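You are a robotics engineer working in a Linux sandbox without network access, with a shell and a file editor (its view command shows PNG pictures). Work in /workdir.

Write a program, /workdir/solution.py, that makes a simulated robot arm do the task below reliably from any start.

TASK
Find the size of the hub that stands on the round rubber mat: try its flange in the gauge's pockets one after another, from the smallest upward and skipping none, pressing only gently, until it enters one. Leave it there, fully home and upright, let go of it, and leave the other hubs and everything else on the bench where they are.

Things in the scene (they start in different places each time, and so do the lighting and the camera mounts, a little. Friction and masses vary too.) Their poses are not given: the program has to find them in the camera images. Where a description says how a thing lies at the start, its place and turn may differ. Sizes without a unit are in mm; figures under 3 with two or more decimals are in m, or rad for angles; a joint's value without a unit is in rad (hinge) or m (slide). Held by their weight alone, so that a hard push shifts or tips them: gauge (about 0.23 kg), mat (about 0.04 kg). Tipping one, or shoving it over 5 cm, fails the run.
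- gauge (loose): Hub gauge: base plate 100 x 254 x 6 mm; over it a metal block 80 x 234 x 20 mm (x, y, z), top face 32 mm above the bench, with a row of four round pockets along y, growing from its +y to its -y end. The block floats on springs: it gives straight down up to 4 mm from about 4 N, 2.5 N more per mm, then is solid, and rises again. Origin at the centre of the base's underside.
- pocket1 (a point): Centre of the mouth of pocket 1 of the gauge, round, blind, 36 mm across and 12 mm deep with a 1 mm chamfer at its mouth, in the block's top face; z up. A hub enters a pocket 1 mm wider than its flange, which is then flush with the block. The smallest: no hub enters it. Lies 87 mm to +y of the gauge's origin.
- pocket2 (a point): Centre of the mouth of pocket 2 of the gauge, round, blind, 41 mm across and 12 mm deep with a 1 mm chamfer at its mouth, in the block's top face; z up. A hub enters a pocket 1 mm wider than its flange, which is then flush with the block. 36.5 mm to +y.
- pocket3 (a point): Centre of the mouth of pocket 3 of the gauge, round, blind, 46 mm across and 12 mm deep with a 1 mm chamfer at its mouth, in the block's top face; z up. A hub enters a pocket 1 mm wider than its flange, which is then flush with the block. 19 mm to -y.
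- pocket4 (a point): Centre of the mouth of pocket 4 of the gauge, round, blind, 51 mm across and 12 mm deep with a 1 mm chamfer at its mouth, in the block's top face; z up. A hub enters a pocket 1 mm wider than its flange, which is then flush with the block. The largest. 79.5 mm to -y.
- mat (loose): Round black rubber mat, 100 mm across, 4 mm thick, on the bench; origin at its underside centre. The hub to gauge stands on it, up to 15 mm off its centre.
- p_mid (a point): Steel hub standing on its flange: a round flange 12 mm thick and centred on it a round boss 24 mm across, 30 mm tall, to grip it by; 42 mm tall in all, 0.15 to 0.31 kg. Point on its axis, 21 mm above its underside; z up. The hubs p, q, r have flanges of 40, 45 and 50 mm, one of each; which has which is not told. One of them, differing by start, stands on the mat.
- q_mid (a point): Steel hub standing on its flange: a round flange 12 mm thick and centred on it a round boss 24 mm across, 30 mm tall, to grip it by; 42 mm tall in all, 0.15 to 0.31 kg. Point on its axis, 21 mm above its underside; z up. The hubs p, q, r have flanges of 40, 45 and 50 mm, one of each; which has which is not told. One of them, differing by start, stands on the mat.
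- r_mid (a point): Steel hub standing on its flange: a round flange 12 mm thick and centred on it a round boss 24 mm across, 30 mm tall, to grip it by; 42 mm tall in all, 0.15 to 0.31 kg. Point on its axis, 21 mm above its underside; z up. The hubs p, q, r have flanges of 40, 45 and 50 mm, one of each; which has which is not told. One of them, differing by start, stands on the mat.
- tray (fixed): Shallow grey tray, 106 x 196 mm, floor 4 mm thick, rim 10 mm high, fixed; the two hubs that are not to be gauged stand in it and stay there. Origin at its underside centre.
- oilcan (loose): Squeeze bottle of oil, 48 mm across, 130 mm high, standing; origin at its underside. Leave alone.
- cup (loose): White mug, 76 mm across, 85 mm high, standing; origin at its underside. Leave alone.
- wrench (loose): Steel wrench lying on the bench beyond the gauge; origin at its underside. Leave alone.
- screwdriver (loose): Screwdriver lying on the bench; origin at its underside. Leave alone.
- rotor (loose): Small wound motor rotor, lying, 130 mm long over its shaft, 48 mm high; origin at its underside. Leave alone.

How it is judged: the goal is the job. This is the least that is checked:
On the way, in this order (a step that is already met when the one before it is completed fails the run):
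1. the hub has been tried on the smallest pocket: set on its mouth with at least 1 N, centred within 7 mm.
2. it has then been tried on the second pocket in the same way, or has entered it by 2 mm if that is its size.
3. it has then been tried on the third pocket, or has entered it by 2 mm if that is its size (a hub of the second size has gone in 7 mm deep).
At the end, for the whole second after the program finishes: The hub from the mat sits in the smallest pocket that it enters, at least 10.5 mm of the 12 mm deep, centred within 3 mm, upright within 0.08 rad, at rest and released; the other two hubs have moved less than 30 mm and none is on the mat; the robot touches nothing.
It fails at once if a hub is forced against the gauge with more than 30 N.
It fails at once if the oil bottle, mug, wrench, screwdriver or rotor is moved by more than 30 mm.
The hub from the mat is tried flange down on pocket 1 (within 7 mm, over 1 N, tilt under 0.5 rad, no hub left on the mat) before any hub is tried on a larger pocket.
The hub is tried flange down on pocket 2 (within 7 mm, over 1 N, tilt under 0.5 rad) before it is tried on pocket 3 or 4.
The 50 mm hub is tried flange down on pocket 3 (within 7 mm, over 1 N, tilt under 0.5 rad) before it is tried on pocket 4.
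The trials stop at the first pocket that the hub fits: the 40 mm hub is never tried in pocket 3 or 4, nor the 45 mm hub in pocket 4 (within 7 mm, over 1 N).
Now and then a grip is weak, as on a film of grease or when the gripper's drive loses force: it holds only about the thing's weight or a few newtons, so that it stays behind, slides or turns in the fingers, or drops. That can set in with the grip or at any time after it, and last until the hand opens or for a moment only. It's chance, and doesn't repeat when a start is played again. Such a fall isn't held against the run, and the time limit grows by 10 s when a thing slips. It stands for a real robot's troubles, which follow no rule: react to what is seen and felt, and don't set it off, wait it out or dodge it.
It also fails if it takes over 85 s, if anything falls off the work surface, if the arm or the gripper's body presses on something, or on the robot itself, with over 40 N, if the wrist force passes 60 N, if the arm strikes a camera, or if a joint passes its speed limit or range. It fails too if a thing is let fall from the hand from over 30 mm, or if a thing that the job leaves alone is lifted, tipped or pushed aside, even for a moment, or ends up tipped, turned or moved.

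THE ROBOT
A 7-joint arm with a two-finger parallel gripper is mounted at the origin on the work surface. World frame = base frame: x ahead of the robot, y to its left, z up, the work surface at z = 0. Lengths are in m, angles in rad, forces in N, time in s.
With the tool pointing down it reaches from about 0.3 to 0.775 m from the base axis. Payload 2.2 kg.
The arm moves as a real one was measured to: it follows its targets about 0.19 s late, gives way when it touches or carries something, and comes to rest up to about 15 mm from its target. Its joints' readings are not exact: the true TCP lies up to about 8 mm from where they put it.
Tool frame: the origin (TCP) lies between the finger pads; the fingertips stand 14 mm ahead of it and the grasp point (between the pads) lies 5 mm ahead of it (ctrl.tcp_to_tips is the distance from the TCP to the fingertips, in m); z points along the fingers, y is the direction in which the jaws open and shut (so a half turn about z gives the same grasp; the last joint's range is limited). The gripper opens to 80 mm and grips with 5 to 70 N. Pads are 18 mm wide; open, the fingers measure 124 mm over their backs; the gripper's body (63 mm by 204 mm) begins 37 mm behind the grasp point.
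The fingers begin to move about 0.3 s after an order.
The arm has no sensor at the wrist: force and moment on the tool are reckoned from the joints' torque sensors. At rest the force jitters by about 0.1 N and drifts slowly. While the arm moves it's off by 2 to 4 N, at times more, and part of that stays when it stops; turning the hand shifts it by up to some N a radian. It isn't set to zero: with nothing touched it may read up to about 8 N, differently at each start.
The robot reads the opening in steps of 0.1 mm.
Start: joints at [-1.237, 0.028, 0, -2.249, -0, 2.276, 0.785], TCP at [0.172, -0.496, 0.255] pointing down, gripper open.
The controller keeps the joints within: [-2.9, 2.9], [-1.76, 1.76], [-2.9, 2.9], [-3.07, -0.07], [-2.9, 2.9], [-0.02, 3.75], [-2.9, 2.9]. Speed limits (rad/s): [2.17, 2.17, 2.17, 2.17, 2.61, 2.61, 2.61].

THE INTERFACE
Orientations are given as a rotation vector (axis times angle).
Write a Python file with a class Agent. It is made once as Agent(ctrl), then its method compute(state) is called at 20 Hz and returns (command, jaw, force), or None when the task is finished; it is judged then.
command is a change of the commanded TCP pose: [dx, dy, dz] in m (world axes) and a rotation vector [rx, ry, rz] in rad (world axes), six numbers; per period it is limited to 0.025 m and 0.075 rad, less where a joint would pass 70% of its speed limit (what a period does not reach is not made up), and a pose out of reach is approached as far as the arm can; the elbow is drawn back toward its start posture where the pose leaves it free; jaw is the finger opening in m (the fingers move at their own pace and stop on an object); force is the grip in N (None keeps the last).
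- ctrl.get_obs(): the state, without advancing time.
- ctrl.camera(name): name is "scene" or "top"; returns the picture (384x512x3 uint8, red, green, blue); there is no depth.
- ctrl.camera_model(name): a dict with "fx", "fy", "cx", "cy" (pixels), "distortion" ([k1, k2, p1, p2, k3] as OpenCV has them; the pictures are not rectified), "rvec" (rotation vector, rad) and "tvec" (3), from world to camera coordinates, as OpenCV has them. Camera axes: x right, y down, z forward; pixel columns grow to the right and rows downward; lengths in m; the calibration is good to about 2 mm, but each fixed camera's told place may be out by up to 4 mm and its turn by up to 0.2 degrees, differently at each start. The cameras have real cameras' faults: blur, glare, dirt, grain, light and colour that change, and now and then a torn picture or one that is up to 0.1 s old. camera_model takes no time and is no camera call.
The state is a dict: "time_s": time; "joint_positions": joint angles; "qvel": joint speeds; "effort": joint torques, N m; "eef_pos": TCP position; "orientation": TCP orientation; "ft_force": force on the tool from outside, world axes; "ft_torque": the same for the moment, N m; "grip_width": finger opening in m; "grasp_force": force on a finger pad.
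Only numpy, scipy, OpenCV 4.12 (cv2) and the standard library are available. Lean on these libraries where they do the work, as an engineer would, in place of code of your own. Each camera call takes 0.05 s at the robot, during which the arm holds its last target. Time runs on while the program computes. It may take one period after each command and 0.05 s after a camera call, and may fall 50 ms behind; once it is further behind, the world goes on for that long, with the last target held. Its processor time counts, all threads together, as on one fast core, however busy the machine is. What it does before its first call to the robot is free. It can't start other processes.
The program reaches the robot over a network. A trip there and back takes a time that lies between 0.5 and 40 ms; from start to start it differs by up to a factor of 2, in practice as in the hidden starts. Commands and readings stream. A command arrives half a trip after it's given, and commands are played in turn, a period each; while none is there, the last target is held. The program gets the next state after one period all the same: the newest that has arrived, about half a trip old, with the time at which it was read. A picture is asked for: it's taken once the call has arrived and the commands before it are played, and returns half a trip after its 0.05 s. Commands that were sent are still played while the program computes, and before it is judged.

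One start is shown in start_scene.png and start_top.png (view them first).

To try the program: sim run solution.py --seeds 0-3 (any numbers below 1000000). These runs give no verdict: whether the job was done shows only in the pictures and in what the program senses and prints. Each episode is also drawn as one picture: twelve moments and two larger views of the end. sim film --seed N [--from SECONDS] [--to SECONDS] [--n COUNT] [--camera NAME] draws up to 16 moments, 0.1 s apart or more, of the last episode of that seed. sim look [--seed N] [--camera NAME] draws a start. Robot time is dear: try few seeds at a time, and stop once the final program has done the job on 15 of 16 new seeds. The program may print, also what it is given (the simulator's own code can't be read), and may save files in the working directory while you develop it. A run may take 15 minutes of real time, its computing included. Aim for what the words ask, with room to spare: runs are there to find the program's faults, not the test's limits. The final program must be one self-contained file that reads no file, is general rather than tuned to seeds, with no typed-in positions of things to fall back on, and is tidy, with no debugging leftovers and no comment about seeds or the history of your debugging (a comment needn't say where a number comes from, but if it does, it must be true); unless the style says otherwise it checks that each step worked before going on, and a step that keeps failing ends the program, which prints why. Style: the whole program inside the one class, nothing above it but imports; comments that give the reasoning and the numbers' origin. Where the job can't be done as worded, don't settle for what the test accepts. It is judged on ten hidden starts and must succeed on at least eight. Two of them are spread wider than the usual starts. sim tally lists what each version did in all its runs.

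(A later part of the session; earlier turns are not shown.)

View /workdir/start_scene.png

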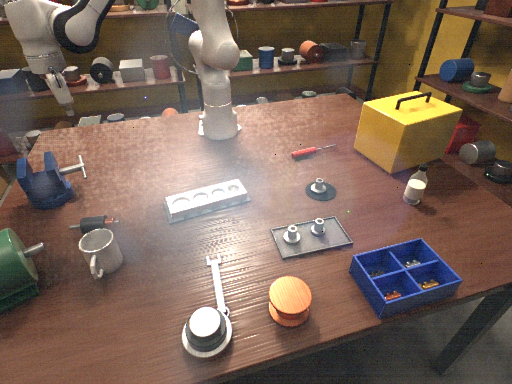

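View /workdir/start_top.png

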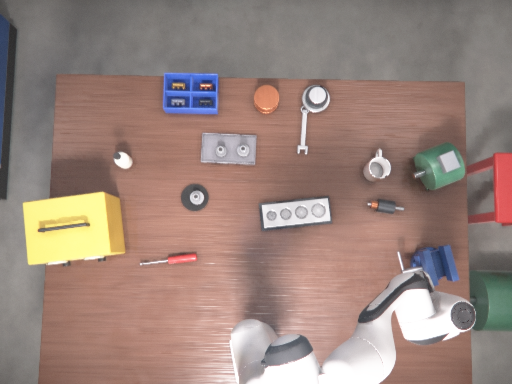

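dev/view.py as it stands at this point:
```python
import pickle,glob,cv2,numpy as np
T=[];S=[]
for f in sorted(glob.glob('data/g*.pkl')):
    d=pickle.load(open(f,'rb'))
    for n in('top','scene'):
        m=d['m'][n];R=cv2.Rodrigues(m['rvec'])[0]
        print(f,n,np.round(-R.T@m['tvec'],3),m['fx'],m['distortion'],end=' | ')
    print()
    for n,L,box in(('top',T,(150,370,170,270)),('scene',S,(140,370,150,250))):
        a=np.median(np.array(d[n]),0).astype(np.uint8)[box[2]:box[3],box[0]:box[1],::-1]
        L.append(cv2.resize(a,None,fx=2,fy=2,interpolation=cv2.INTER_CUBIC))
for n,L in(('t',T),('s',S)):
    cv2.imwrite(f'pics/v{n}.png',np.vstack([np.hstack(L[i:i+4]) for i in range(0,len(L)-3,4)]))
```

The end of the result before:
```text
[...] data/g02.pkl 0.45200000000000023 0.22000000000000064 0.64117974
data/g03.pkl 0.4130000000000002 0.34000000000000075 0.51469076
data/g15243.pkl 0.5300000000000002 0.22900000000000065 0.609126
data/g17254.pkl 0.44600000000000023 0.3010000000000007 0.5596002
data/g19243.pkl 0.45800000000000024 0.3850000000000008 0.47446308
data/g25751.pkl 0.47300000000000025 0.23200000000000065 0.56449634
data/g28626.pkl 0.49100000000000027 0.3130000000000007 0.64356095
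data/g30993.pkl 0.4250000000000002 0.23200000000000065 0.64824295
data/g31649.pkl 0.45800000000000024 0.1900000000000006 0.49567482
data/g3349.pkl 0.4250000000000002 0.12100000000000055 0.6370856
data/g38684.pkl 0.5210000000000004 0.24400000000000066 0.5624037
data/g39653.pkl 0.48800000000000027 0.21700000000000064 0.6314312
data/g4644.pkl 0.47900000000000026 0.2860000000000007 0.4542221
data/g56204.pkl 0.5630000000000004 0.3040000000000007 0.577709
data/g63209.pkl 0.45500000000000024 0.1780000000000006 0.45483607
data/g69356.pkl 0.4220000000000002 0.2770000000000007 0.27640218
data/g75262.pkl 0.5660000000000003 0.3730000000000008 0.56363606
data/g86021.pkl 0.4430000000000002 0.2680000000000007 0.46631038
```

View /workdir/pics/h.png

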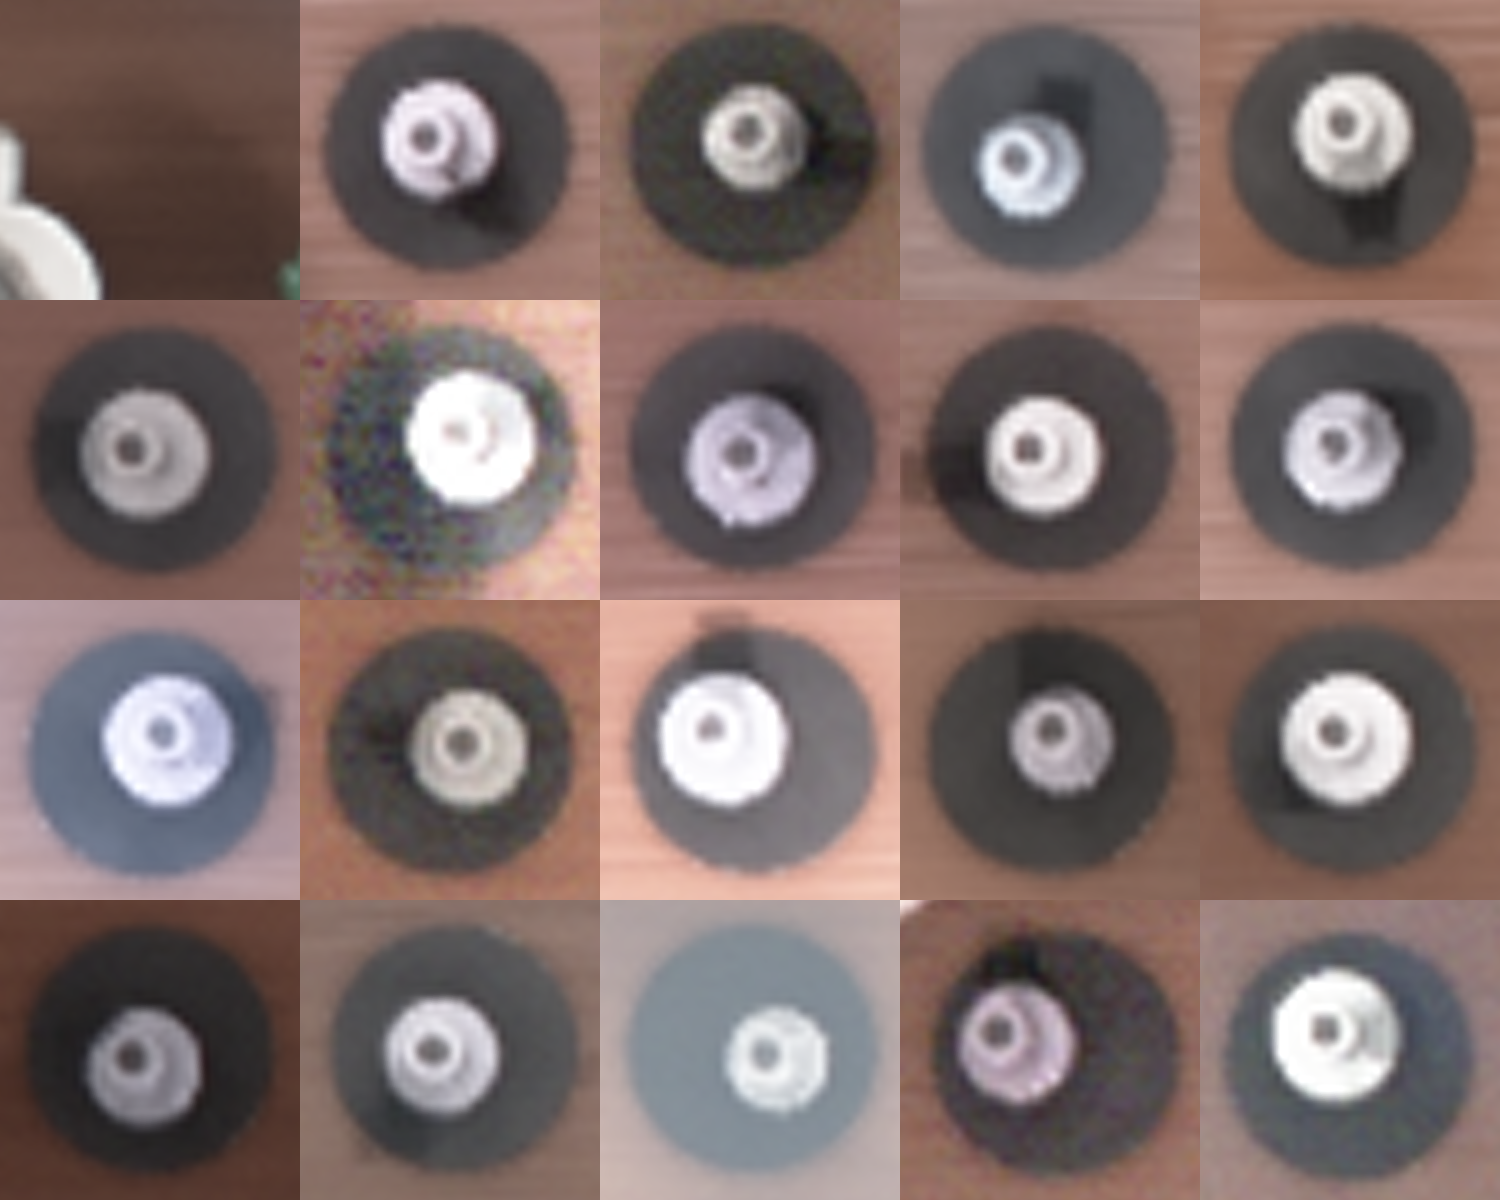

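```bash
cd /workdir; cat > dev/vis.py <<'E'
import cv2
import numpy as np
from scipy.ndimage import map_coordinates
from scipy.optimize import least_squares
class V:
    POCKET_Y = (0.087, 0.0365, -0.019, -0.0795)
    POCKET_D = (0.036, 0.041, 0.046, 0.051)
    BLOCK_TOP = 0.032
    MAT_TOP = 0.004
    def __init__(self, m): self.cam = m
    #VIS
    def project(self, xy, z):
        """Pixels of world points on the level plane at height z."""
        m = self.cam
        pts = np.concatenate([xy, np.full(xy.shape[:-1] + (1,), z)], -1)
        c = pts @ cv2.Rodrigues(np.asarray(m["rvec"], float))[0].T + m["tvec"]
        x, y = c[..., 0] / c[..., 2], c[..., 1] / c[..., 2]
        k1, k2, p1, p2, k3 = m["distortion"]
        r2 = x * x + y * y
        k = 1 + r2 * (k1 + r2 * (k2 + r2 * k3))
        u = x * k + 2 * p1 * x * y + p2 * (r2 + 2 * x * x)
        v = y * k + 2 * p2 * x * y + p1 * (r2 + 2 * y * y)
        return u * m["fx"] + m["cx"], v * m["fy"] + m["cy"]

    def sample(self, img, xy, z):
        u, v = self.project(xy, z)
        return cv2.remap(img, u.astype(np.float32), v.astype(np.float32), cv2.INTER_CUBIC,
                         borderMode=cv2.BORDER_REPLICATE)

    @staticmethod
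    def grid(xs, ys):
        return np.stack(np.meshgrid(xs, ys, indexing="ij"), -1)

    def bench_grid(self):
        xy = self.grid(np.arange(0.12, 0.88, 0.004), np.arange(-0.6, 0.66, 0.004))
        r = np.linalg.norm(xy, axis=-1)
        return xy, (r > 0.27) & (r < 0.80)

    def edges(self, img, z, pts, normals, span):
        """Where the picture darkens fastest along each normal, within span of its point."""
        s = np.arange(-span - 0.002, span + 0.0021, 0.0005)
        prof = self.sample(img, pts[:, None] + s[None, :, None] * normals[:, None], z)
        fall = cv2.GaussianBlur(prof[:, :-8] - prof[:, 8:], (9, 1), 2)
        s = s[4:-4]
        k = np.clip(fall.argmax(1), 1, len(s) - 2)
        a, b, c = (fall[np.arange(len(k)), k + i] for i in (-1, 0, 1))
        frac = np.clip(0.5 * (a - c) / np.minimum(a - 2 * b + c, -1e-6), -1, 1)
        return pts + (s[k] + 0.0005 * frac)[:, None] * normals

    def fit_circle(self, img, z, centre, radius, spans):
        a = np.linspace(0, 2 * np.pi, 48, endpoint=False)
        n = np.stack([np.cos(a), np.sin(a)], 1)
        p = np.r_[centre, radius]
        for span in spans:
            e = self.edges(img, z, p[:2] + p[2] * n, n, span)
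            fit = least_squares(lambda q: np.linalg.norm(e - q[:2], axis=1) - q[2], p,
                                loss="soft_l1", f_scale=0.0005)
            p = fit.x
        return p[:2], p[2], np.percentile(abs(fit.fun), 75)

    def find_hub(self, img):
        xy, reach = self.bench_grid()
        red = np.log(np.maximum(self.sample(img[..., 0].copy(), xy, self.MAT_TOP), 0) + 10)
        k = self.grid(*[np.arange(-17, 18) * 0.004] * 2)
        r, a = np.linalg.norm(k, axis=-1), np.arctan2(k[..., 1], k[..., 0])
        def mean(mask):
            return cv2.filter2D(red, -1, (mask / mask.sum()).astype(np.float32))
        core, steps = mean(r < 0.02), []
        for i in range(8):
            sector = np.cos(a - i * np.pi / 4) > np.cos(np.pi / 7)
            inner = mean(sector & (r > 0.039) & (r < 0.048))
            steps.append(np.minimum(mean(sector & (r > 0.053) & (r < 0.064)), core) - inner)
        score = np.where(reach, np.sort(steps, 0)[:4].mean(0), 0)
        grey = img.mean(2)
        for _ in range(4):
            c = xy[np.unravel_index(score.argmax(), score.shape)]
            sc=score.max()
            score[np.linalg.norm(xy - c, axis=-1) < 0.05] = 0
            mat, r_mat, e_mat = self.fit_circle(-img[..., 0], self.MAT_TOP, c, 0.05, (0.007, 0.003))
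            near = mat + self.grid(*[np.arange(-0.042, 0.0421, 0.002)] * 2)
            inside = np.linalg.norm(near - mat, axis=-1) < 0.042
            g = self.sample(grey, near, self.MAT_TOP + 0.010)
            bright = inside & (g > np.percentile(g[inside], [20, 90]).mean())
            if not bright.any():
                continue
            hub, r_hub, e_hub = self.fit_circle(grey, self.MAT_TOP + 0.009, near[bright].mean(0),
                                                0.0225, (0.007, 0.003))
            self.dbg=(sc,score.max(),r_mat,e_mat,e_hub)
            if abs(r_mat - 0.05) < 0.003 and 0.018 < r_hub < 0.029 and max(e_mat, e_hub) < 0.002:
                return hub, 2 * r_hub
        return None

    def find_gauge(self, img):
        xy, reach = self.bench_grid()
        grey = img.mean(2)
        flat = np.log(np.maximum(self.sample(grey, xy, self.BLOCK_TOP), 0) + 10)
        k = self.grid(*[np.arange(-35, 36) * 0.004] * 2)
        best = (-np.inf,)
        for yaw in np.arange(-np.pi / 2, np.pi / 2, np.pi / 45):
            local = k @ self.rot2(yaw)
            out = (abs(local) - [0.040, 0.117]).max(-1)
            light, dark = (out > -0.011) & (out < -0.001), (out > 0.001) & (out < 0.010)
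            kernel = (light / light.sum() - dark / dark.sum()).astype(np.float32)
            score = np.where(reach, cv2.filter2D(flat, -1, kernel), -np.inf)
            if score.max() > best[0]:
                best = (score.max(), xy[np.unravel_index(score.argmax(), score.shape)], yaw)
        along, across = np.linspace(-0.108, 0.108, 30), np.linspace(-0.032, 0.032, 12)
        pts = np.array([(s * 0.040, y) for s in (-1, 1) for y in along]
                       + [(x, s * 0.117) for s in (-1, 1) for x in across])
        normals = np.array([(s, 0.0) for s in (-1, 1) for _ in along]
                           + [(0.0, s) for s in (-1, 1) for _ in across])
        p = np.r_[best[1], best[2], 0, 0]
        for span in (0.008, 0.004, 0.003):
            rot = self.rot2(p[2])
            e = self.edges(grey, self.BLOCK_TOP, p[:2] + pts @ rot.T, normals @ rot.T, span)
            fit = least_squares(
                lambda q: (((e - q[:2]) @ self.rot2(q[2]) - pts) * normals).sum(1) - abs(normals) @ q[3:],
                p, loss="soft_l1", f_scale=0.0005)
            p = fit.x
        self.dbg2=(best[0],p[3]*1e3,p[4]*1e3,np.percentile(abs(fit.fun), 75)*1e3)
        if abs(p[3:]).max() > 0.003 or np.percentile(abs(fit.fun), 75) > 0.0015:
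            return None
        a = np.linspace(0, 2 * np.pi, 32, endpoint=False)
        ring = np.stack([np.cos(a), np.sin(a)], 1)
        options = []
        for yaw in (p[2], p[2] + np.pi):
            pockets = p[:2] + np.outer(self.POCKET_Y, self.rot2(yaw)[:, 1])
            rims = [self.sample(grey, pockets[:, None] + (np.array(self.POCKET_D) / 2 + d)[:, None, None] * ring,
                                self.BLOCK_TOP).mean() for d in (0.004, -0.002)]
            options.append((rims[0] - rims[1], pockets))
        self.dbg2+=(options[0][0],options[1][0],p[2])
        return max(options, key=lambda o: o[0])[1]

    @staticmethod
    def rot2(a):
        return np.array([[np.cos(a), -np.sin(a)], [np.sin(a), np.cos(a)]])
    #END
if __name__=='__main__':
  import pickle,glob,time
  np.set_printoptions(precision=3,suppress=True,linewidth=200);cv2.setNumThreads(1)
  L=[]
  for f in sorted(glob.glob('data/g*.pkl')):
    d=pickle.load(open(f,'rb'));v=V(d['m']['top'])
    img=np.mean(np.sort(np.array(d['top']),0)[1:-1],0).astype(np.float32)
    t=time.time();h=v.find_hub(img);g=v.find_gauge(img);t=time.time()-t
    bore=v.fit_circle(-img.mean(2),.046,h[0],.0055,(.003,.002))
    pk=[v.fit_circle(-img.mean(2),.030,g[i],v.POCKET_D[i]/2,(.003,.002))[0]-g[i] for i in range(4)]
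    print(f[5:],'%.2f'%t,h[0],'%.1f'%(h[1]*1e3),np.array(v.dbg)*[1,1,1e3,1e3,1e3],'bore',(bore[0]-h[0])*1e3,g.mean(0),np.array(v.dbg2),np.median(pk,0)*1e3)
E
python3 dev/vis.py
```

```text
g00.pkl 0.95 [0.45  0.288] 49.6 [ 0.188  0.083 50.092  0.73   0.539] bore [ 0.16 -0.6 ] [ 0.414 -0.149] [ 0.918  0.611  1.161  0.5   43.36   3.864 -0.292] [ 0.016 -0.042]
g01.pkl 1.03 [0.423 0.349] 44.9 [ 0.63   0.048 49.436  0.487  0.482] bore [-1.108 -0.64 ] [ 0.426 -0.03 ] [ 0.874  0.2    0.716  0.513 58.283  3.336  0.048] [0.252 0.7  ]
g02.pkl 1.04 [0.456 0.217] 40.5 [ 0.626  0.063 49.478  0.445  0.62 ] bore [-0.059  0.168] [ 0.423 -0.186] [ 0.924  0.333  1.032  0.534 64.284  2.316 -0.245] [-0.136  0.003]
g03.pkl 1.01 [0.406 0.346] 40.1 [ 0.465  0.093 49.624  0.489  0.546] bore [ 0.551 -0.124] [0.426 0.051] [ 0.674  0.454  1.012  0.578 45.284  0.446  0.271] [0.271 0.285]
g15243.pkl 0.78 [0.536 0.227] 45.4 [ 0.583  0.142 49.486  0.47   0.369] bore [-0.806  0.108] [ 0.557 -0.122] [ 0.923  0.964  1.035  0.687 44.314  3.738 -0.164] [0.469 0.148]
g17254.pkl 0.80 [0.444 0.302] 49.8 [ 0.524  0.17  49.421  0.394  0.413] bore [-0.306 -0.112] [ 0.457 -0.029] [ 0.81   0.288  0.858  0.527 36.243  4.153 -0.262] [ 0.039 -0.418]
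g19243.pkl 0.77 [0.462 0.375] 51.8 [ 0.413  0.078 49.838  0.995  0.637] bore [-0.347 -0.785] [ 0.455 -0.044] [ 0.509  1.753  1.746  1.137 11.72   0.048  0.165] [-0.063 -0.088]
g25751.pkl 0.76 [0.468 0.231] 50.4 [ 0.535  0.077 49.587  0.598  0.468] bore [ 0.221 -0.204] [ 0.499 -0.114] [ 0.819  0.629  0.891  0.519 42.891  2.508 -0.212] [ 0.284 -0.08 ]
g28626.pkl 0.80 [0.488 0.315] 45.1 [ 0.604  0.101 49.441  0.425  0.399] bore [-0.402  0.109] [0.484 0.045] [ 0.831  0.893  1.343  0.727 35.2    5.495 -0.195] [ 0.197 -0.38 ]
g30993.pkl 0.77 [0.425 0.234] 45.3 [ 0.616  0.036 49.5    0.498  0.566] bore [ 0.759 -0.431] [ 0.475 -0.149] [ 0.861  0.53   0.669  0.519 53.91   4.096 -0.079] [-0.338  0.106]
g31649.pkl 0.87 [0.461 0.182] 50.5 [ 0.469  0.072 49.529  0.477  0.422] bore [ 0.075 -0.484] [ 0.517 -0.113] [ 0.718  0.797  1.091  0.741 34.014  3.014 -0.131] [-0.145  0.129]
g3349.pkl 0.81 [0.425 0.113] 45.4 [ 0.617  0.134 49.431  0.502  0.404] bore [-0.064  0.256] [ 0.412 -0.184] [ 0.664  0.765  2.253  0.848 18.192  1.793 -0.096] [ 0.015 -0.125]
g38684.pkl 0.74 [0.525 0.254] 51.2 [ 0.539  0.025 49.269  0.45   0.551] bore [0.467 0.017] [ 0.462 -0.092] [ 0.579  2.698  1.729  0.96  16.244  1.469 -0.251] [ 0.881 -0.029]
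g39653.pkl 0.75 [0.491 0.211] 39.6 [ 0.601  0.047 49.379  0.499  0.622] bore [0.929 0.467] [ 0.502 -0.12 ] [ 0.8    1.358  0.847  0.828 34.294  4.98  -0.259] [0.94  0.167]
g4644.pkl 0.81 [0.483 0.286] 50.5 [ 0.443  0.117 49.8    0.579  0.407] bore [-0.574  0.095] [0.483 0.011] [ 0.804  0.633  1.762  0.814 30.302  2.125 -0.273] [ 0.34  -0.314]
g56204.pkl 0.77 [0.555 0.305] 44.9 [ 0.567  0.128 49.637  0.561  0.593] bore [-0.322 -0.18 ] [0.507 0.022] [ 1.059  0.618  0.656  0.547 54.939  7.674  0.171] [-0.014 -0.803]
g63209.pkl 0.78 [0.452 0.181] 44.9 [ 0.402  0.068 49.595  0.577  0.298] bore [-0.227  0.169] [ 0.46 -0.2 ] [ 0.765  0.717  1.316  0.825 52.138  8.494  0.219] [ 0.715 -0.258]
g69356.pkl 0.81 [0.418 0.265] 40.3 [ 0.261  0.039 50.006  0.536  0.381] bore [-0.064  0.014] [ 0.428 -0.129] [ 0.233  2.771  2.133  0.74   3.023  0.413 -0.281] [ 0.262 -0.156]
g75262.pkl 0.77 [0.568 0.385] 45.2 [ 0.5    0.027 49.422  0.697  0.646] bore [0.175 0.155] [ 0.514 -0.017] [ 0.849  1.469  0.877  0.974 59.528  7.701 -0.069] [ 0.304 -0.015]
g86021.pkl 0.77 [0.448 0.273] 50.4 [ 0.477  0.094 49.655  0.538  0.485] bore [ 0.546 -0.753] [ 0.504 -0.096] [ 0.726 -0.089  0.652  0.556 57.431  4.524 -0.143] [-0.235  0.373]
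```

```bash
cd /workdir; mkdir -p logs; cat > dev/p1_body.py <<'E'
import pickle
from scipy.spatial.transform import Rotation as Rot
class Agent(V):
    def __init__(s,ctrl):
        s.c=ctrl;s.cam=ctrl.camera_model('top');s.log=[];s.g=s.run();s.jaw=.08;s.force=20;s.tag=''
    def compute(s,st):
        s.st=st
        if not s.log:
            s.p=st['eef_pos'].copy();s.R=Rot.from_rotvec(st['orientation']);s.p0=s.p.copy();s.R0=s.R
        try: next(s.g)
        except StopIteration:
            pickle.dump(s.log,open('/workdir/logs/p1.pkl','wb'));return None
        c=np.r_[s.p-s.p0,(s.R*s.R0.inv()).as_rotvec()];s.p0=s.p.copy();s.R0=s.R
        s.log.append(dict(st,cmd=s.p.copy(),cR=s.R.as_rotvec(),jaw=s.jaw,tag=s.tag))
        return c,s.jaw,s.force
    def wait(s,T):
        for _ in range(int(T*20)): yield
    def mv(s,p,T,yaw=None):
        p0=s.p.copy();R0=s.R;n=int(T*20)
        d=np.zeros(3) if yaw is None else (Rot.from_euler('xz',[np.pi,yaw])*R0.inv()).as_rotvec()
        for i in range(1,n+1):
            u=i/n;u=u*u*(3-2*u);s.p=p0+(np.array(p)-p0)*u;s.R=Rot.from_rotvec(d*u)*R0;yield
    def servo(s,p,T,k=.12):
        for _ in range(int(T*20)):
            s.p=s.p+k*(np.array(p)-s.st['eef_pos']);yield
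    def run(s):
        img=np.median([s.c.camera('top') for _ in range(5)],0).astype(np.float32)
        h,D=s.find_hub(img);g=s.find_gauge(img);print(h,D,g)
        yield
        s.tag='go';yield from s.mv([*h,.22],2.6,0);yield from s.mv([*h,.09],1);yield from s.wait(1.5)
        s.tag='servo';yield from s.servo([*h,.09],2)
        for ax in range(3):
            s.tag='ramp%d'%ax
            for v in [1]*20+[-1]*40+[1]*20:
                s.p=s.p+np.eye(3)[ax]*v*.0004;yield
            yield from s.wait(.5)
        s.tag='down';yield from s.mv(s.p-[0,0,.053],1);yield from s.wait(.3);yield from s.servo([*h,.037],1.5)
        s.tag='close';s.jaw=.056;yield from s.wait(1.2)
        while s.jaw>.018: s.jaw-=.001;yield
        yield from s.wait(1)
        s.tag='lift';yield from s.mv(s.p+[0,0,.06],1);yield from s.wait(.6)
        s.tag='go1';yield from s.mv(s.p+np.r_[g[0]-h,0],1.5);yield from s.wait(.3);yield from s.servo([*g[0],.08],1.5);yield from s.wait(.5)
        s.tag='touch';f0=s.st['ft_force'][2]
        for _ in range(100):
            s.p=s.p-[0,0,.0005];yield
            if s.st['ft_force'][2]-f0>9:break
        yield from s.wait(1)
        s.tag='circle';c=s.p.copy()
        for i in range(80):
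            s.p=c+.004*min(1,i/20)*np.array([np.cos(i*.157),np.sin(i*.157),0]);yield
        s.tag='up'
        for _ in range(40):
            s.p=s.p+[0,0,.0005];yield
        yield from s.wait(.5)
E
sed '/^if __name__/,$d' dev/vis.py > dev/p1.py; cat dev/p1_body.py >> dev/p1.py; sim run dev/p1.py --seeds 1-1
cat > dev/plot.py <<'E'
import cv2,numpy as np
def plot(t,rows,fn,tags=None,W=1800,H=200):
    out=[]
    for name,Y in rows:
        Y=np.array(Y,float).reshape(len(t),-1);im=np.full((H,W,3),255,np.uint8)
        lo,hi=np.nanmin(Y),np.nanmax(Y);hi+=1e-6;X=50+(t-t[0])/(t[-1]-t[0])*(W-60)
        f=lambda y:H-8-(y-lo)/(hi-lo)*(H-22)
        st=10**np.floor(np.log10((hi-lo)/3));st*=1 if (hi-lo)/st<8 else 2 if (hi-lo)/st<16 else 5
        for y in np.arange(np.ceil(lo/st)*st,hi,st):
            cv2.line(im,(50,int(f(y))),(W,int(f(y))),(225,)*3);cv2.putText(im,'%.4g'%round(y,6),(0,int(f(y))+4),0,.4,(0,0,0))
        for k in range(int(t[0])+1,int(t[-1])+1):
            x=int(np.interp(k,t,X));cv2.line(im,(x,0),(x,H),(225,)*3);cv2.putText(im,str(k),(x,H-1),0,.35,(0,0,0))
        if tags:
            for i in range(1,len(t)):
                if tags[i]!=tags[i-1]: cv2.line(im,(int(X[i]),0),(int(X[i]),H),(160,)*3);cv2.putText(im,tags[i],(int(X[i]),24),0,.4,(120,0,120))
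        for j in range(Y.shape[1]):
            ok=np.isfinite(Y[:,j])
            cv2.polylines(im,[(np.c_[X,f(Y[:,j])][ok]*16).astype(np.int32)],False,[(0,0,255),(0,150,0),(255,0,0),(0,0,0),(200,0,200),(0,160,220)][j],1,16,4)
        cv2.putText(im,name,(55,12),0,.5,(0,0,0));out.append(im)
    cv2.imwrite(fn,np.vstack(out))
E
cat > dev/a1.py <<'E'
import pickle,sys,numpy as np
from plot import plot
from scipy.spatial.transform import Rotation as Rot
L=pickle.load(open('logs/p1.pkl','rb'))
for k,(a,b) in enumerate([(5.5,23),(22,60)]):
  l=[x for x in L if a<x['time_s']<b];A=lambda k:np.array([x[k] for x in l])
  p=A('eef_pos');ref=p[30] if k==0 else p[-60]
  plot(A('time_s'),[('pos',np.clip((np.c_[p,A('cmd')]-np.r_[ref,ref])*1e3,-15,15)),('cmd-pos',np.clip((A('cmd')-p)*1e3,-20,20)),('F',A('ft_force')),('T',A('ft_torque')),('roterr',(Rot.from_rotvec(A('orientation'))*Rot.from_rotvec(A('cR')).inv()).as_rotvec()),('grip',np.c_[A('grip_width')*1e3,A('jaw')*1e3,A('grasp_force')])],f'pics/a{k}.png',list(A('tag')))
E
python3 dev/a1.py
```

View /workdir/pics/a0.png

View /workdir/pics/a1.png

```text
seed 1: ran (45.82 s, 0.77 s of it while the program computed)
  peaks (forces smoothed over 0.04 s; joint_speed as a share of its limit): {'wrist_N': 6.48, 'joint_speed': 0.5}
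  printed:
    [0.40640165 0.34608722] 0.04012212588276977 [[ 0.40476934  0.12925855]
     [ 0.41829017  0.08060223]
     [ 0.43314969  0.02712845]
     [ 0.44934791 -0.03116278]]
seed 1 drawn, picture: /workdir/pics/film_21_1.png
1 run
```

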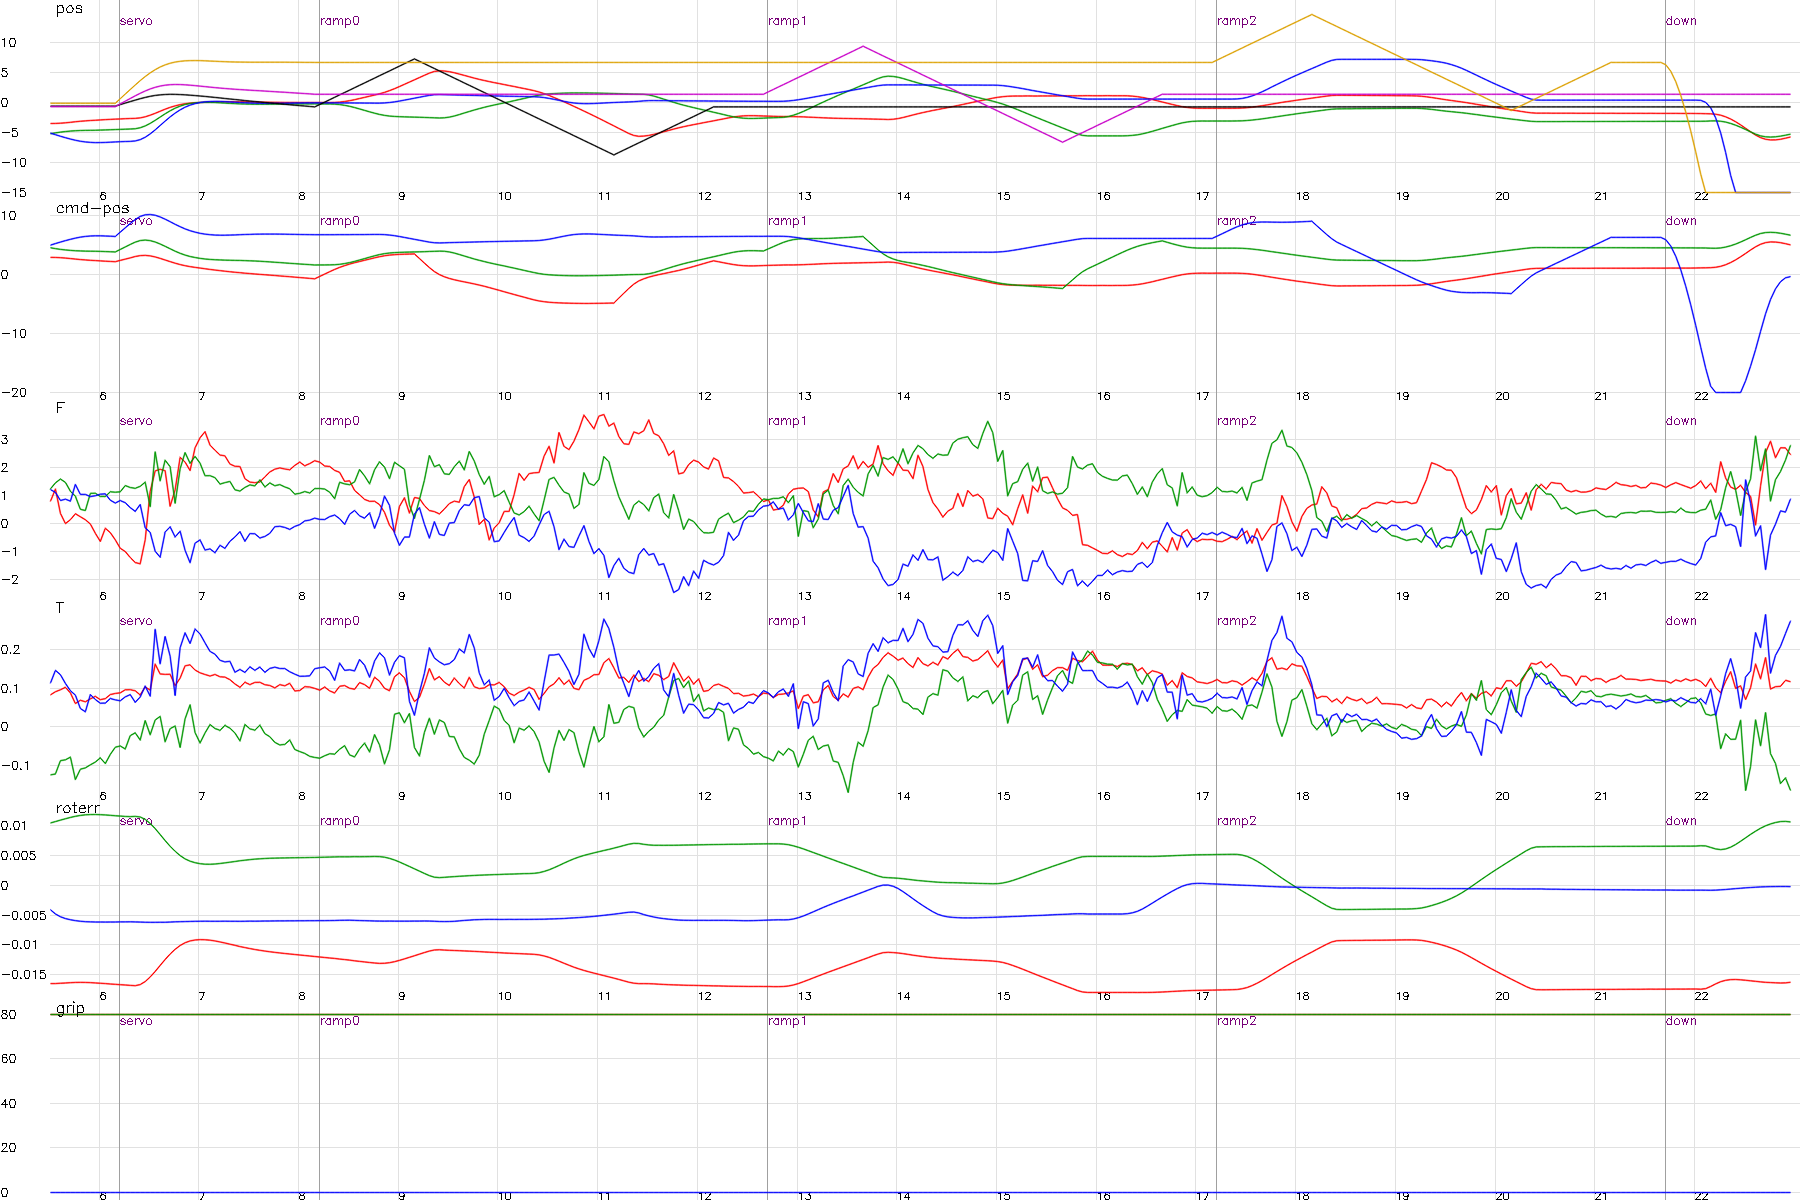

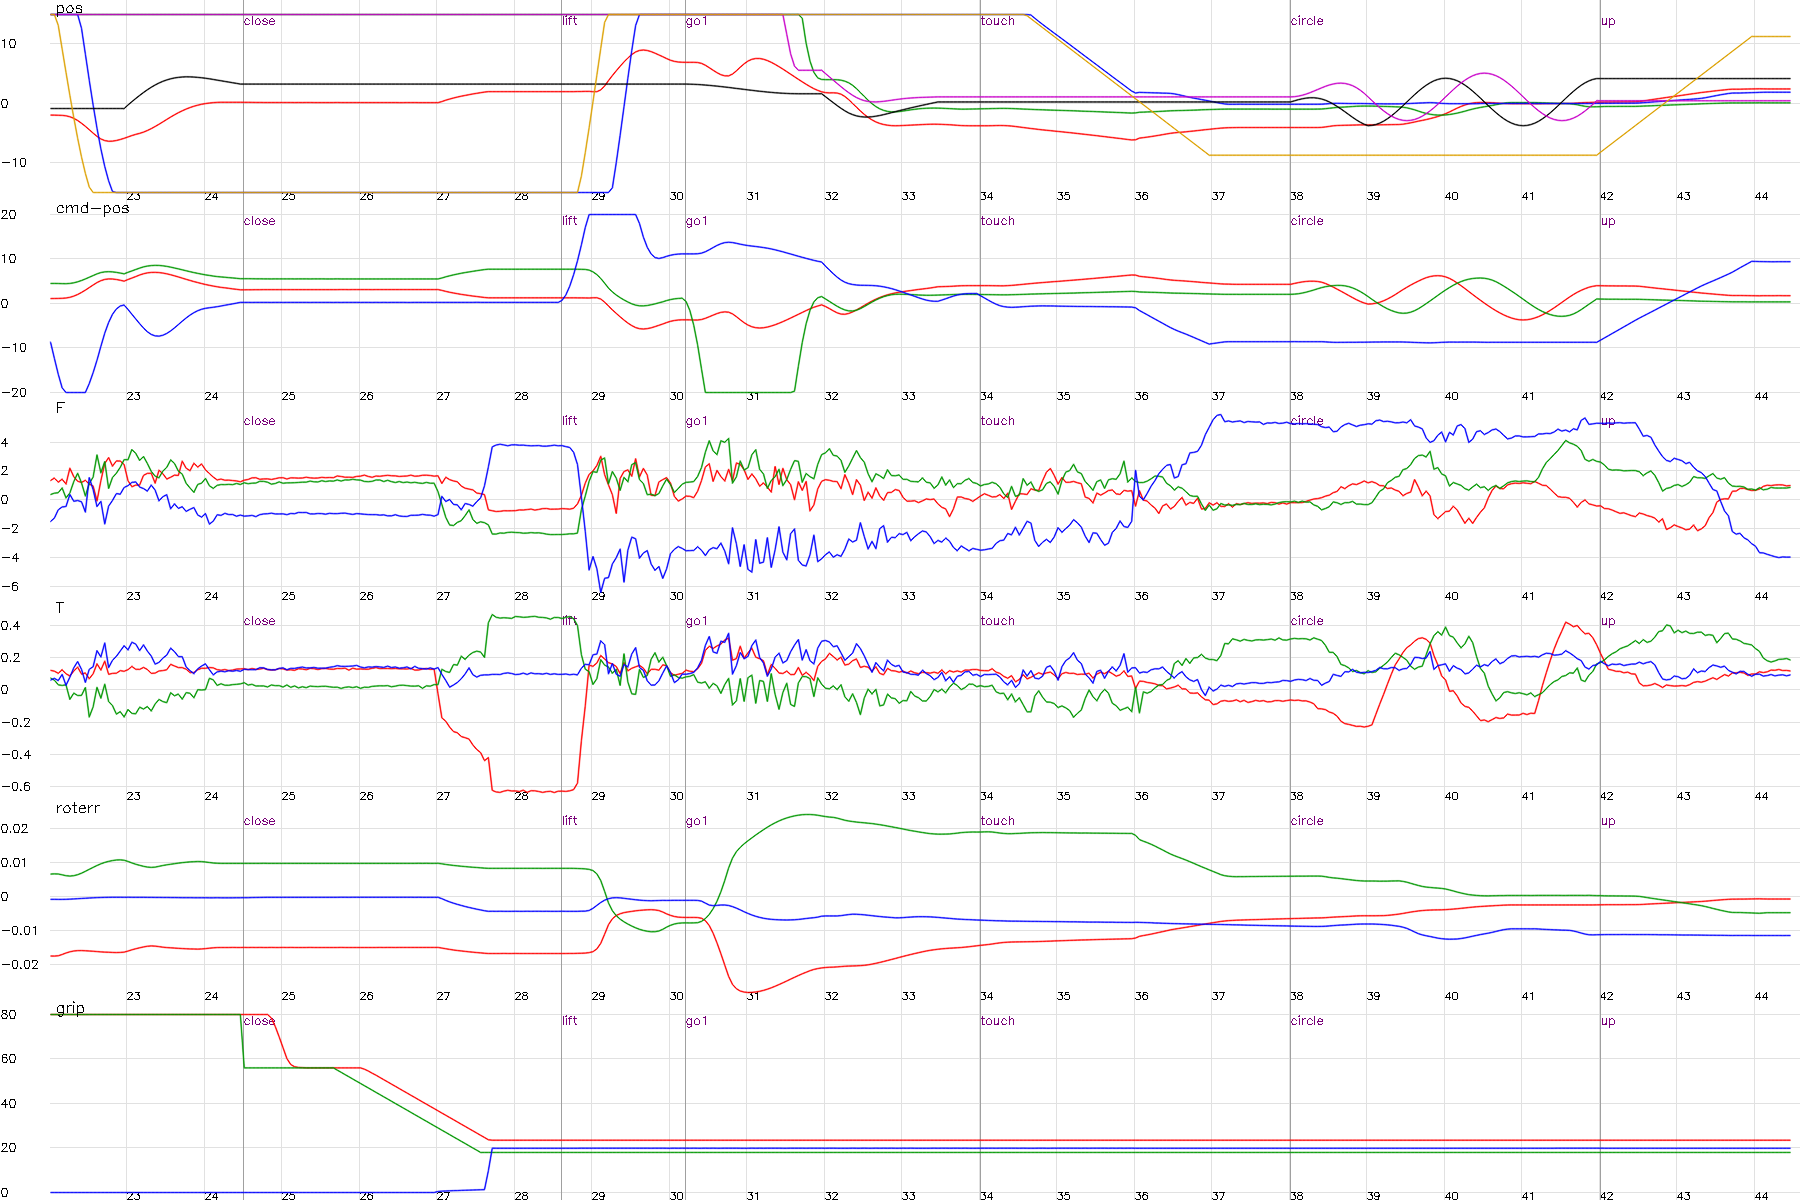

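View /workdir/pics/film_21_1.png

```bash
cd /workdir; python3 -c "
import pickle,numpy as np
np.set_printoptions(precision=3,suppress=True,linewidth=200)
L=pickle.load(open('logs/p1.pkl','rb'))
for x in L:
  if 26.8<x['time_s']<27.9 or 35.7<x['time_s']<37.4: print('%.3f %.1f %.2f'%(x['time_s'],x['grip_width']*1e3,x['grasp_force']),x['eef_pos']*1e3,x['ft_force'],x['ft_torque'],x['effort'])
"; sim film --seed 1 --from 26.8 --to 29.5 --n 6 --camera scene
```

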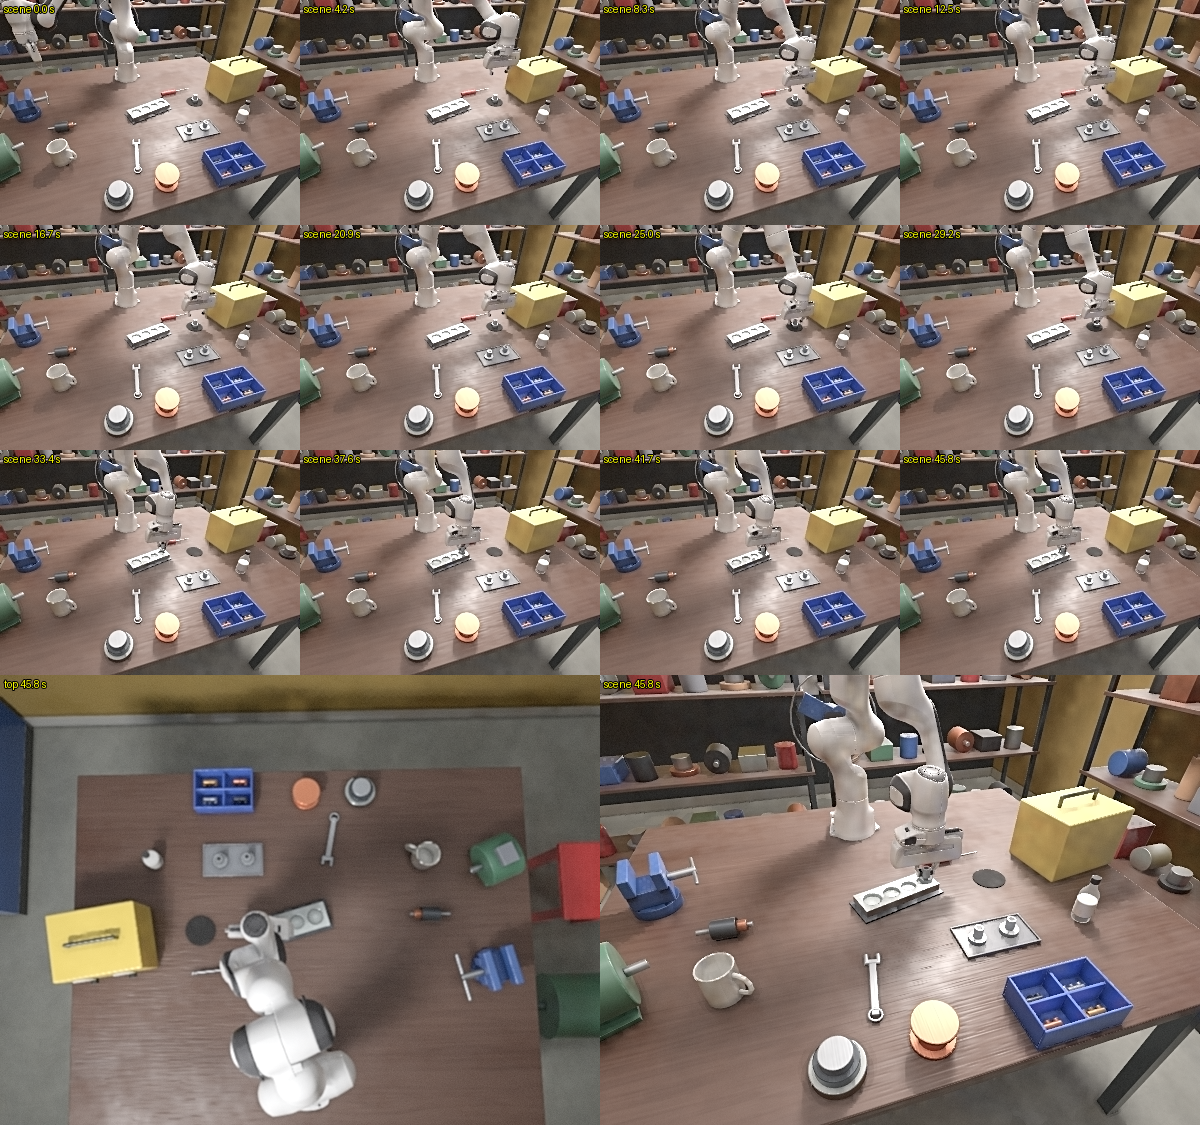

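```text
26.808 40.7 0.00 [407.269 346.797  35.655] [ 1.734  1.17  -0.972] [0.132 0.013 0.135] [  0.836 -38.175   0.284  15.283   1.225   2.919  -0.061]
26.858 39.7 0.00 [407.267 346.796  35.654] [ 1.739  1.235 -1.016] [0.136 0.028 0.132] [  0.836 -38.173   0.232  15.314   1.172   2.983  -0.008]
26.908 38.7 0.00 [407.269 346.797  35.656] [ 1.714  1.184 -1.031] [0.13  0.026 0.139] [  0.92  -38.252   0.231  15.281   1.189   2.883   0.041]
26.958 37.7 0.00 [407.268 346.799  35.657] [ 1.674  1.183 -1.092] [0.132 0.036 0.132] [  0.816 -38.189   0.266  15.343   1.22    3.042  -0.031]
27.008 36.7 0.44 [407.269 346.798  35.656] [ 1.695  0.597 -0.992] [-0.021  0.036  0.141] [  0.793 -38.366   0.198  15.321   1.167   3.028   0.035]
27.058 35.7 0.61 [407.447 346.582  35.652] [ 1.163 -0.283  0.275] [-0.17   0.13   0.099] [  1.24  -37.827   0.806  15.058   1.131   2.907  -0.045]
27.108 34.7 0.66 [407.673 346.318  35.651] [ 1.594 -1.171 -0.08 ] [-0.191  0.117  0.062] [  1.8   -37.985   1.332  15.182   1.132   2.882  -0.129]
27.158 33.7 0.74 [407.868 346.088  35.651] [ 1.431 -1.706  0.056] [-0.227  0.111  0.02 ] [  1.926 -38.205   1.555  15.612   1.064   2.989  -0.102]
27.208 32.7 0.81 [408.044 345.879  35.649] [ 1.342 -1.744 -0.286] [-0.255  0.16   0.033] [  1.874 -38.425   1.446  15.639   1.066   3.097  -0.128]
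27.258 31.7 0.87 [408.202 345.689  35.647] [ 1.282 -1.524 -0.315] [-0.262  0.156  0.049] [  1.71  -38.579   1.266  15.645   0.959   3.044  -0.058]
27.308 30.7 0.94 [408.346 345.52   35.647] [ 0.986 -1.407 -0.659] [-0.286  0.212  0.072] [  1.543 -38.952   1.02   15.905   1.042   3.128  -0.098]
27.358 29.7 0.99 [408.481 345.359  35.647] [ 0.837 -1.06  -0.221] [-0.293  0.192  0.102] [  1.323 -38.594   0.764  15.746   1.122   3.102  -0.101]
27.408 28.7 1.05 [408.606 345.214  35.647] [ 0.777 -0.663 -0.284] [-0.301  0.218  0.14 ] [  1.083 -38.774   0.732  15.754   1.155   3.062  -0.006]
27.458 27.7 1.11 [408.726 345.072  35.646] [ 0.717 -1.321 -0.4  ] [-0.337  0.235  0.097] [  1.342 -39.041   0.949  15.949   1.023   3.111  -0.116]
27.508 26.7 1.16 [408.834 344.937  35.641] [ 0.508 -1.591 -0.09 ] [-0.366  0.243  0.083] [  1.441 -39.066   0.949  15.981   1.033   3.053  -0.113]
27.558 25.7 1.22 [408.941 344.813  35.643] [ 0.46  -1.488  0.165] [-0.385  0.238  0.093] [  1.257 -38.991   0.827  15.992   1.02    3.208  -0.097]
27.608 24.7 1.28 [409.049 344.688  35.644] [ 0.398 -1.545  1.008] [-0.435  0.204  0.096] [  1.351 -38.649   0.953  15.834   1.091   3.169  -0.103]
27.658 23.7 9.75 [409.121 344.597  35.642] [-0.661 -1.7    2.31 ] [-0.416  0.418  0.096] [  1.237 -38.697   0.907  15.861   1.043   3.194  -0.016]
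27.708 23.5 19.89 [409.12  344.604  35.646] [-0.723 -2.331  3.702] [-0.619  0.47   0.099] [  1.353 -38.473   0.882  15.601   1.06    3.088  -0.053]
27.758 23.5 19.89 [409.119 344.603  35.645] [-0.775 -2.336  3.822] [-0.628  0.453  0.099] [  1.26  -38.434   0.848  15.565   1.163   3.055  -0.118]
27.808 23.5 19.89 [409.12  344.603  35.647] [-0.76  -2.263  3.88 ] [-0.631  0.448  0.098] [  1.242 -38.398   0.815  15.539   1.128   3.057  -0.038]
27.858 23.5 19.89 [409.12  344.605  35.648] [-0.723 -2.275  3.83 ] [-0.623  0.45   0.105] [  1.325 -38.475   0.859  15.569   1.082   3.055  -0.083]
35.708 23.5 19.89 [401.372 128.396  65.631] [ 0.713  1.494 -2.223] [ 0.104 -0.08   0.145] [ -1.625 -28.319   0.198  13.604   0.386   3.154  -0.029]
35.758 23.5 19.89 [401.296 128.365  65.145] [ 0.448  1.458 -1.94 ] [ 0.088 -0.095  0.121] [ -1.57  -28.326   0.238  13.5     0.333   3.08   -0.117]
35.808 23.5 19.89 [401.217 128.342  64.658] [ 0.408  1.839 -1.425] [ 0.096 -0.123  0.155] [ -1.755 -27.939   0.174  13.34    0.456   2.995  -0.016]
35.858 23.5 19.89 [401.138 128.313  64.17 ] [ 0.689  2.709 -1.816] [ 0.121 -0.113  0.227] [ -2.167 -28.163  -0.287  13.148   0.499   3.      0.013]
35.908 23.5 19.89 [401.054 128.286  63.682] [ 0.637  1.261 -1.873] [ 0.086 -0.104  0.113] [ -1.491 -28.238   0.387  13.618   0.381   3.071  -0.049]
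35.958 23.5 19.89 [400.973 128.258  63.194] [ 0.666  1.542 -1.447] [ 0.089 -0.132  0.139] [ -1.675 -28.11    0.198  13.354   0.402   2.994  -0.039]
36.008 23.5 19.88 [401.013 128.294  62.871] [-0.397  1.308  2.076] [0.012 0.019 0.141] [ -1.737 -27.744   0.194  13.09    0.367   2.932  -0.088]
36.058 23.5 19.88 [401.281 128.396  62.973] [0.668 1.228 0.282] [ 0.058 -0.139  0.108] [ -1.502 -27.428   0.474  12.935   0.388   2.861  -0.079]
36.108 23.5 19.88 [401.367 128.422  62.952] [0.017 1.232 0.035] [ 0.056 -0.009  0.114] [ -1.557 -27.57    0.272  13.245   0.398   3.039  -0.152]
36.158 23.5 19.88 [401.451 128.446  62.931] [-0.052  1.327  0.479] [ 0.049 -0.017  0.111] [ -1.589 -27.436   0.278  13.159   0.304   2.971  -0.024]
36.208 23.5 19.88 [401.545 128.474  62.915] [-0.328  1.489  0.972] [ 0.046 -0.007  0.127] [ -1.757 -27.333   0.238  13.13    0.279   2.998  -0.157]
36.258 23.5 19.88 [401.646 128.501  62.891] [-0.53   1.673  1.361] [0.041 0.015 0.133] [ -1.772 -27.242   0.115  13.132   0.381   2.978  -0.038]
36.308 23.5 19.88 [401.759 128.535  62.875] [-0.912  1.666  1.836] [0.031 0.033 0.134] [ -1.818 -27.084   0.04   13.252   0.334   2.989  -0.068]
36.358 23.5 19.88 [401.869 128.567  62.853] [-0.381  1.612  2.149] [0.029 0.036 0.144] [ -1.821 -26.925   0.16   12.878   0.306   2.85   -0.047]
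36.408 23.5 19.88 [401.986 128.604  62.836] [-0.259  1.175  2.423] [0.01  0.062 0.117] [ -1.63  -26.802   0.351  12.736   0.368   2.913  -0.054]
36.458 23.5 19.88 [402.093 128.637  62.806] [-0.597  1.008  2.476] [0.014 0.073 0.098] [ -1.557 -26.829   0.408  13.024   0.257   2.971  -0.098]
36.508 23.5 19.88 [402.174 128.658  62.726] [-0.427  0.709  1.547] [0.021 0.167 0.077] [ -1.339 -27.258   0.477  13.274   0.23    3.079  -0.169]
36.558 23.5 19.88 [402.236 128.683  62.598] [-0.068  0.928  1.644] [0.032 0.183 0.102] [ -1.358 -27.268   0.545  13.048   0.21    2.986  -0.153]
36.608 23.5 19.88 [402.291 128.696  62.445] [0.196 0.836 2.46 ] [0.01  0.154 0.116] [ -1.376 -26.836   0.52   12.627   0.197   2.889  -0.12 ]
36.658 23.5 19.88 [402.349 128.716  62.285] [-0.325  0.607  2.527] [0.008 0.197 0.084] [ -1.331 -27.04    0.589  13.035   0.139   3.049  -0.273]
36.708 23.5 19.88 [402.416 128.738  62.141] [-0.152  0.331  3.279] [-0.016  0.167  0.065] [ -1.136 -26.552   0.767  12.716   0.212   2.969  -0.269]
36.758 23.5 19.88 [402.487 128.758  62.009] [-0.209  0.275  3.317] [-0.018  0.201  0.056] [ -1.155 -26.661   0.861  12.691   0.131   2.987  -0.138]
36.808 23.5 19.87 [402.56  128.78   61.887] [0.148 0.282 3.383] [-0.016  0.204  0.067] [ -1.086 -26.473   0.842  12.55    0.093   2.83   -0.185]
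36.858 23.5 19.87 [402.633 128.806  61.767] [-0.599 -0.245  3.811] [-0.039  0.223  0.005] [ -0.927 -26.491   1.125  12.884   0.05    3.112  -0.18 ]
36.908 23.5 19.87 [402.703 128.83   61.646] [-0.566 -0.694  4.538] [-0.058  0.2   -0.032] [ -0.683 -26.303   1.269  12.774   0.004   2.939  -0.189]
36.958 23.5 19.87 [402.77  128.85   61.519] [-0.173 -0.324  5.055] [-0.06   0.191  0.021] [ -0.793 -26.042   1.122  12.379   0.153   2.81   -0.255]
37.008 23.5 19.87 [402.838 128.872  61.391] [-0.326 -0.682  5.569] [-0.087  0.191 -0.003] [ -0.679 -25.825   1.267  12.347   0.077   2.837  -0.204]
37.058 23.5 19.87 [402.901 128.89   61.257] [-0.176 -0.585  5.874] [-0.083  0.184  0.008] [ -0.67  -25.601   1.26   12.215   0.048   2.796  -0.209]
37.108 23.5 19.87 [402.97  128.913  61.131] [-0.411 -0.22   5.938] [-0.067  0.216  0.032] [ -0.99  -25.666   1.083  12.25   -0.017   2.802  -0.18 ]
37.158 23.5 19.87 [403.012 128.924  61.025] [-0.428 -0.323  5.438] [-0.063  0.291  0.025] [ -0.912 -26.006   1.068  12.464  -0.023   2.967  -0.21 ]
37.208 23.5 19.87 [403.037 128.932  60.975] [-0.239 -0.322  5.492] [-0.068  0.288  0.031] [ -0.924 -26.04    1.067  12.367  -0.019   2.78   -0.158]
37.258 23.5 19.87 [403.056 128.934  60.973] [-0.465 -0.344  5.418] [-0.066  0.319  0.024] [ -0.807 -26.112   1.144  12.481   0.001   2.828  -0.189]
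37.308 23.5 19.87 [403.066 128.937  60.977] [-0.237 -0.291  5.458] [-0.058  0.313  0.04 ] [ -0.884 -25.969   1.154  12.339  -0.005   2.868  -0.09 ]
37.358 23.5 19.87 [403.068 128.938  60.979] [-0.289 -0.297  5.489] [-0.07   0.305  0.043] [ -0.859 -25.902   1.079  12.333   0.042   2.897  -0.178]
picture: /workdir/pics/part_0_1.png
```

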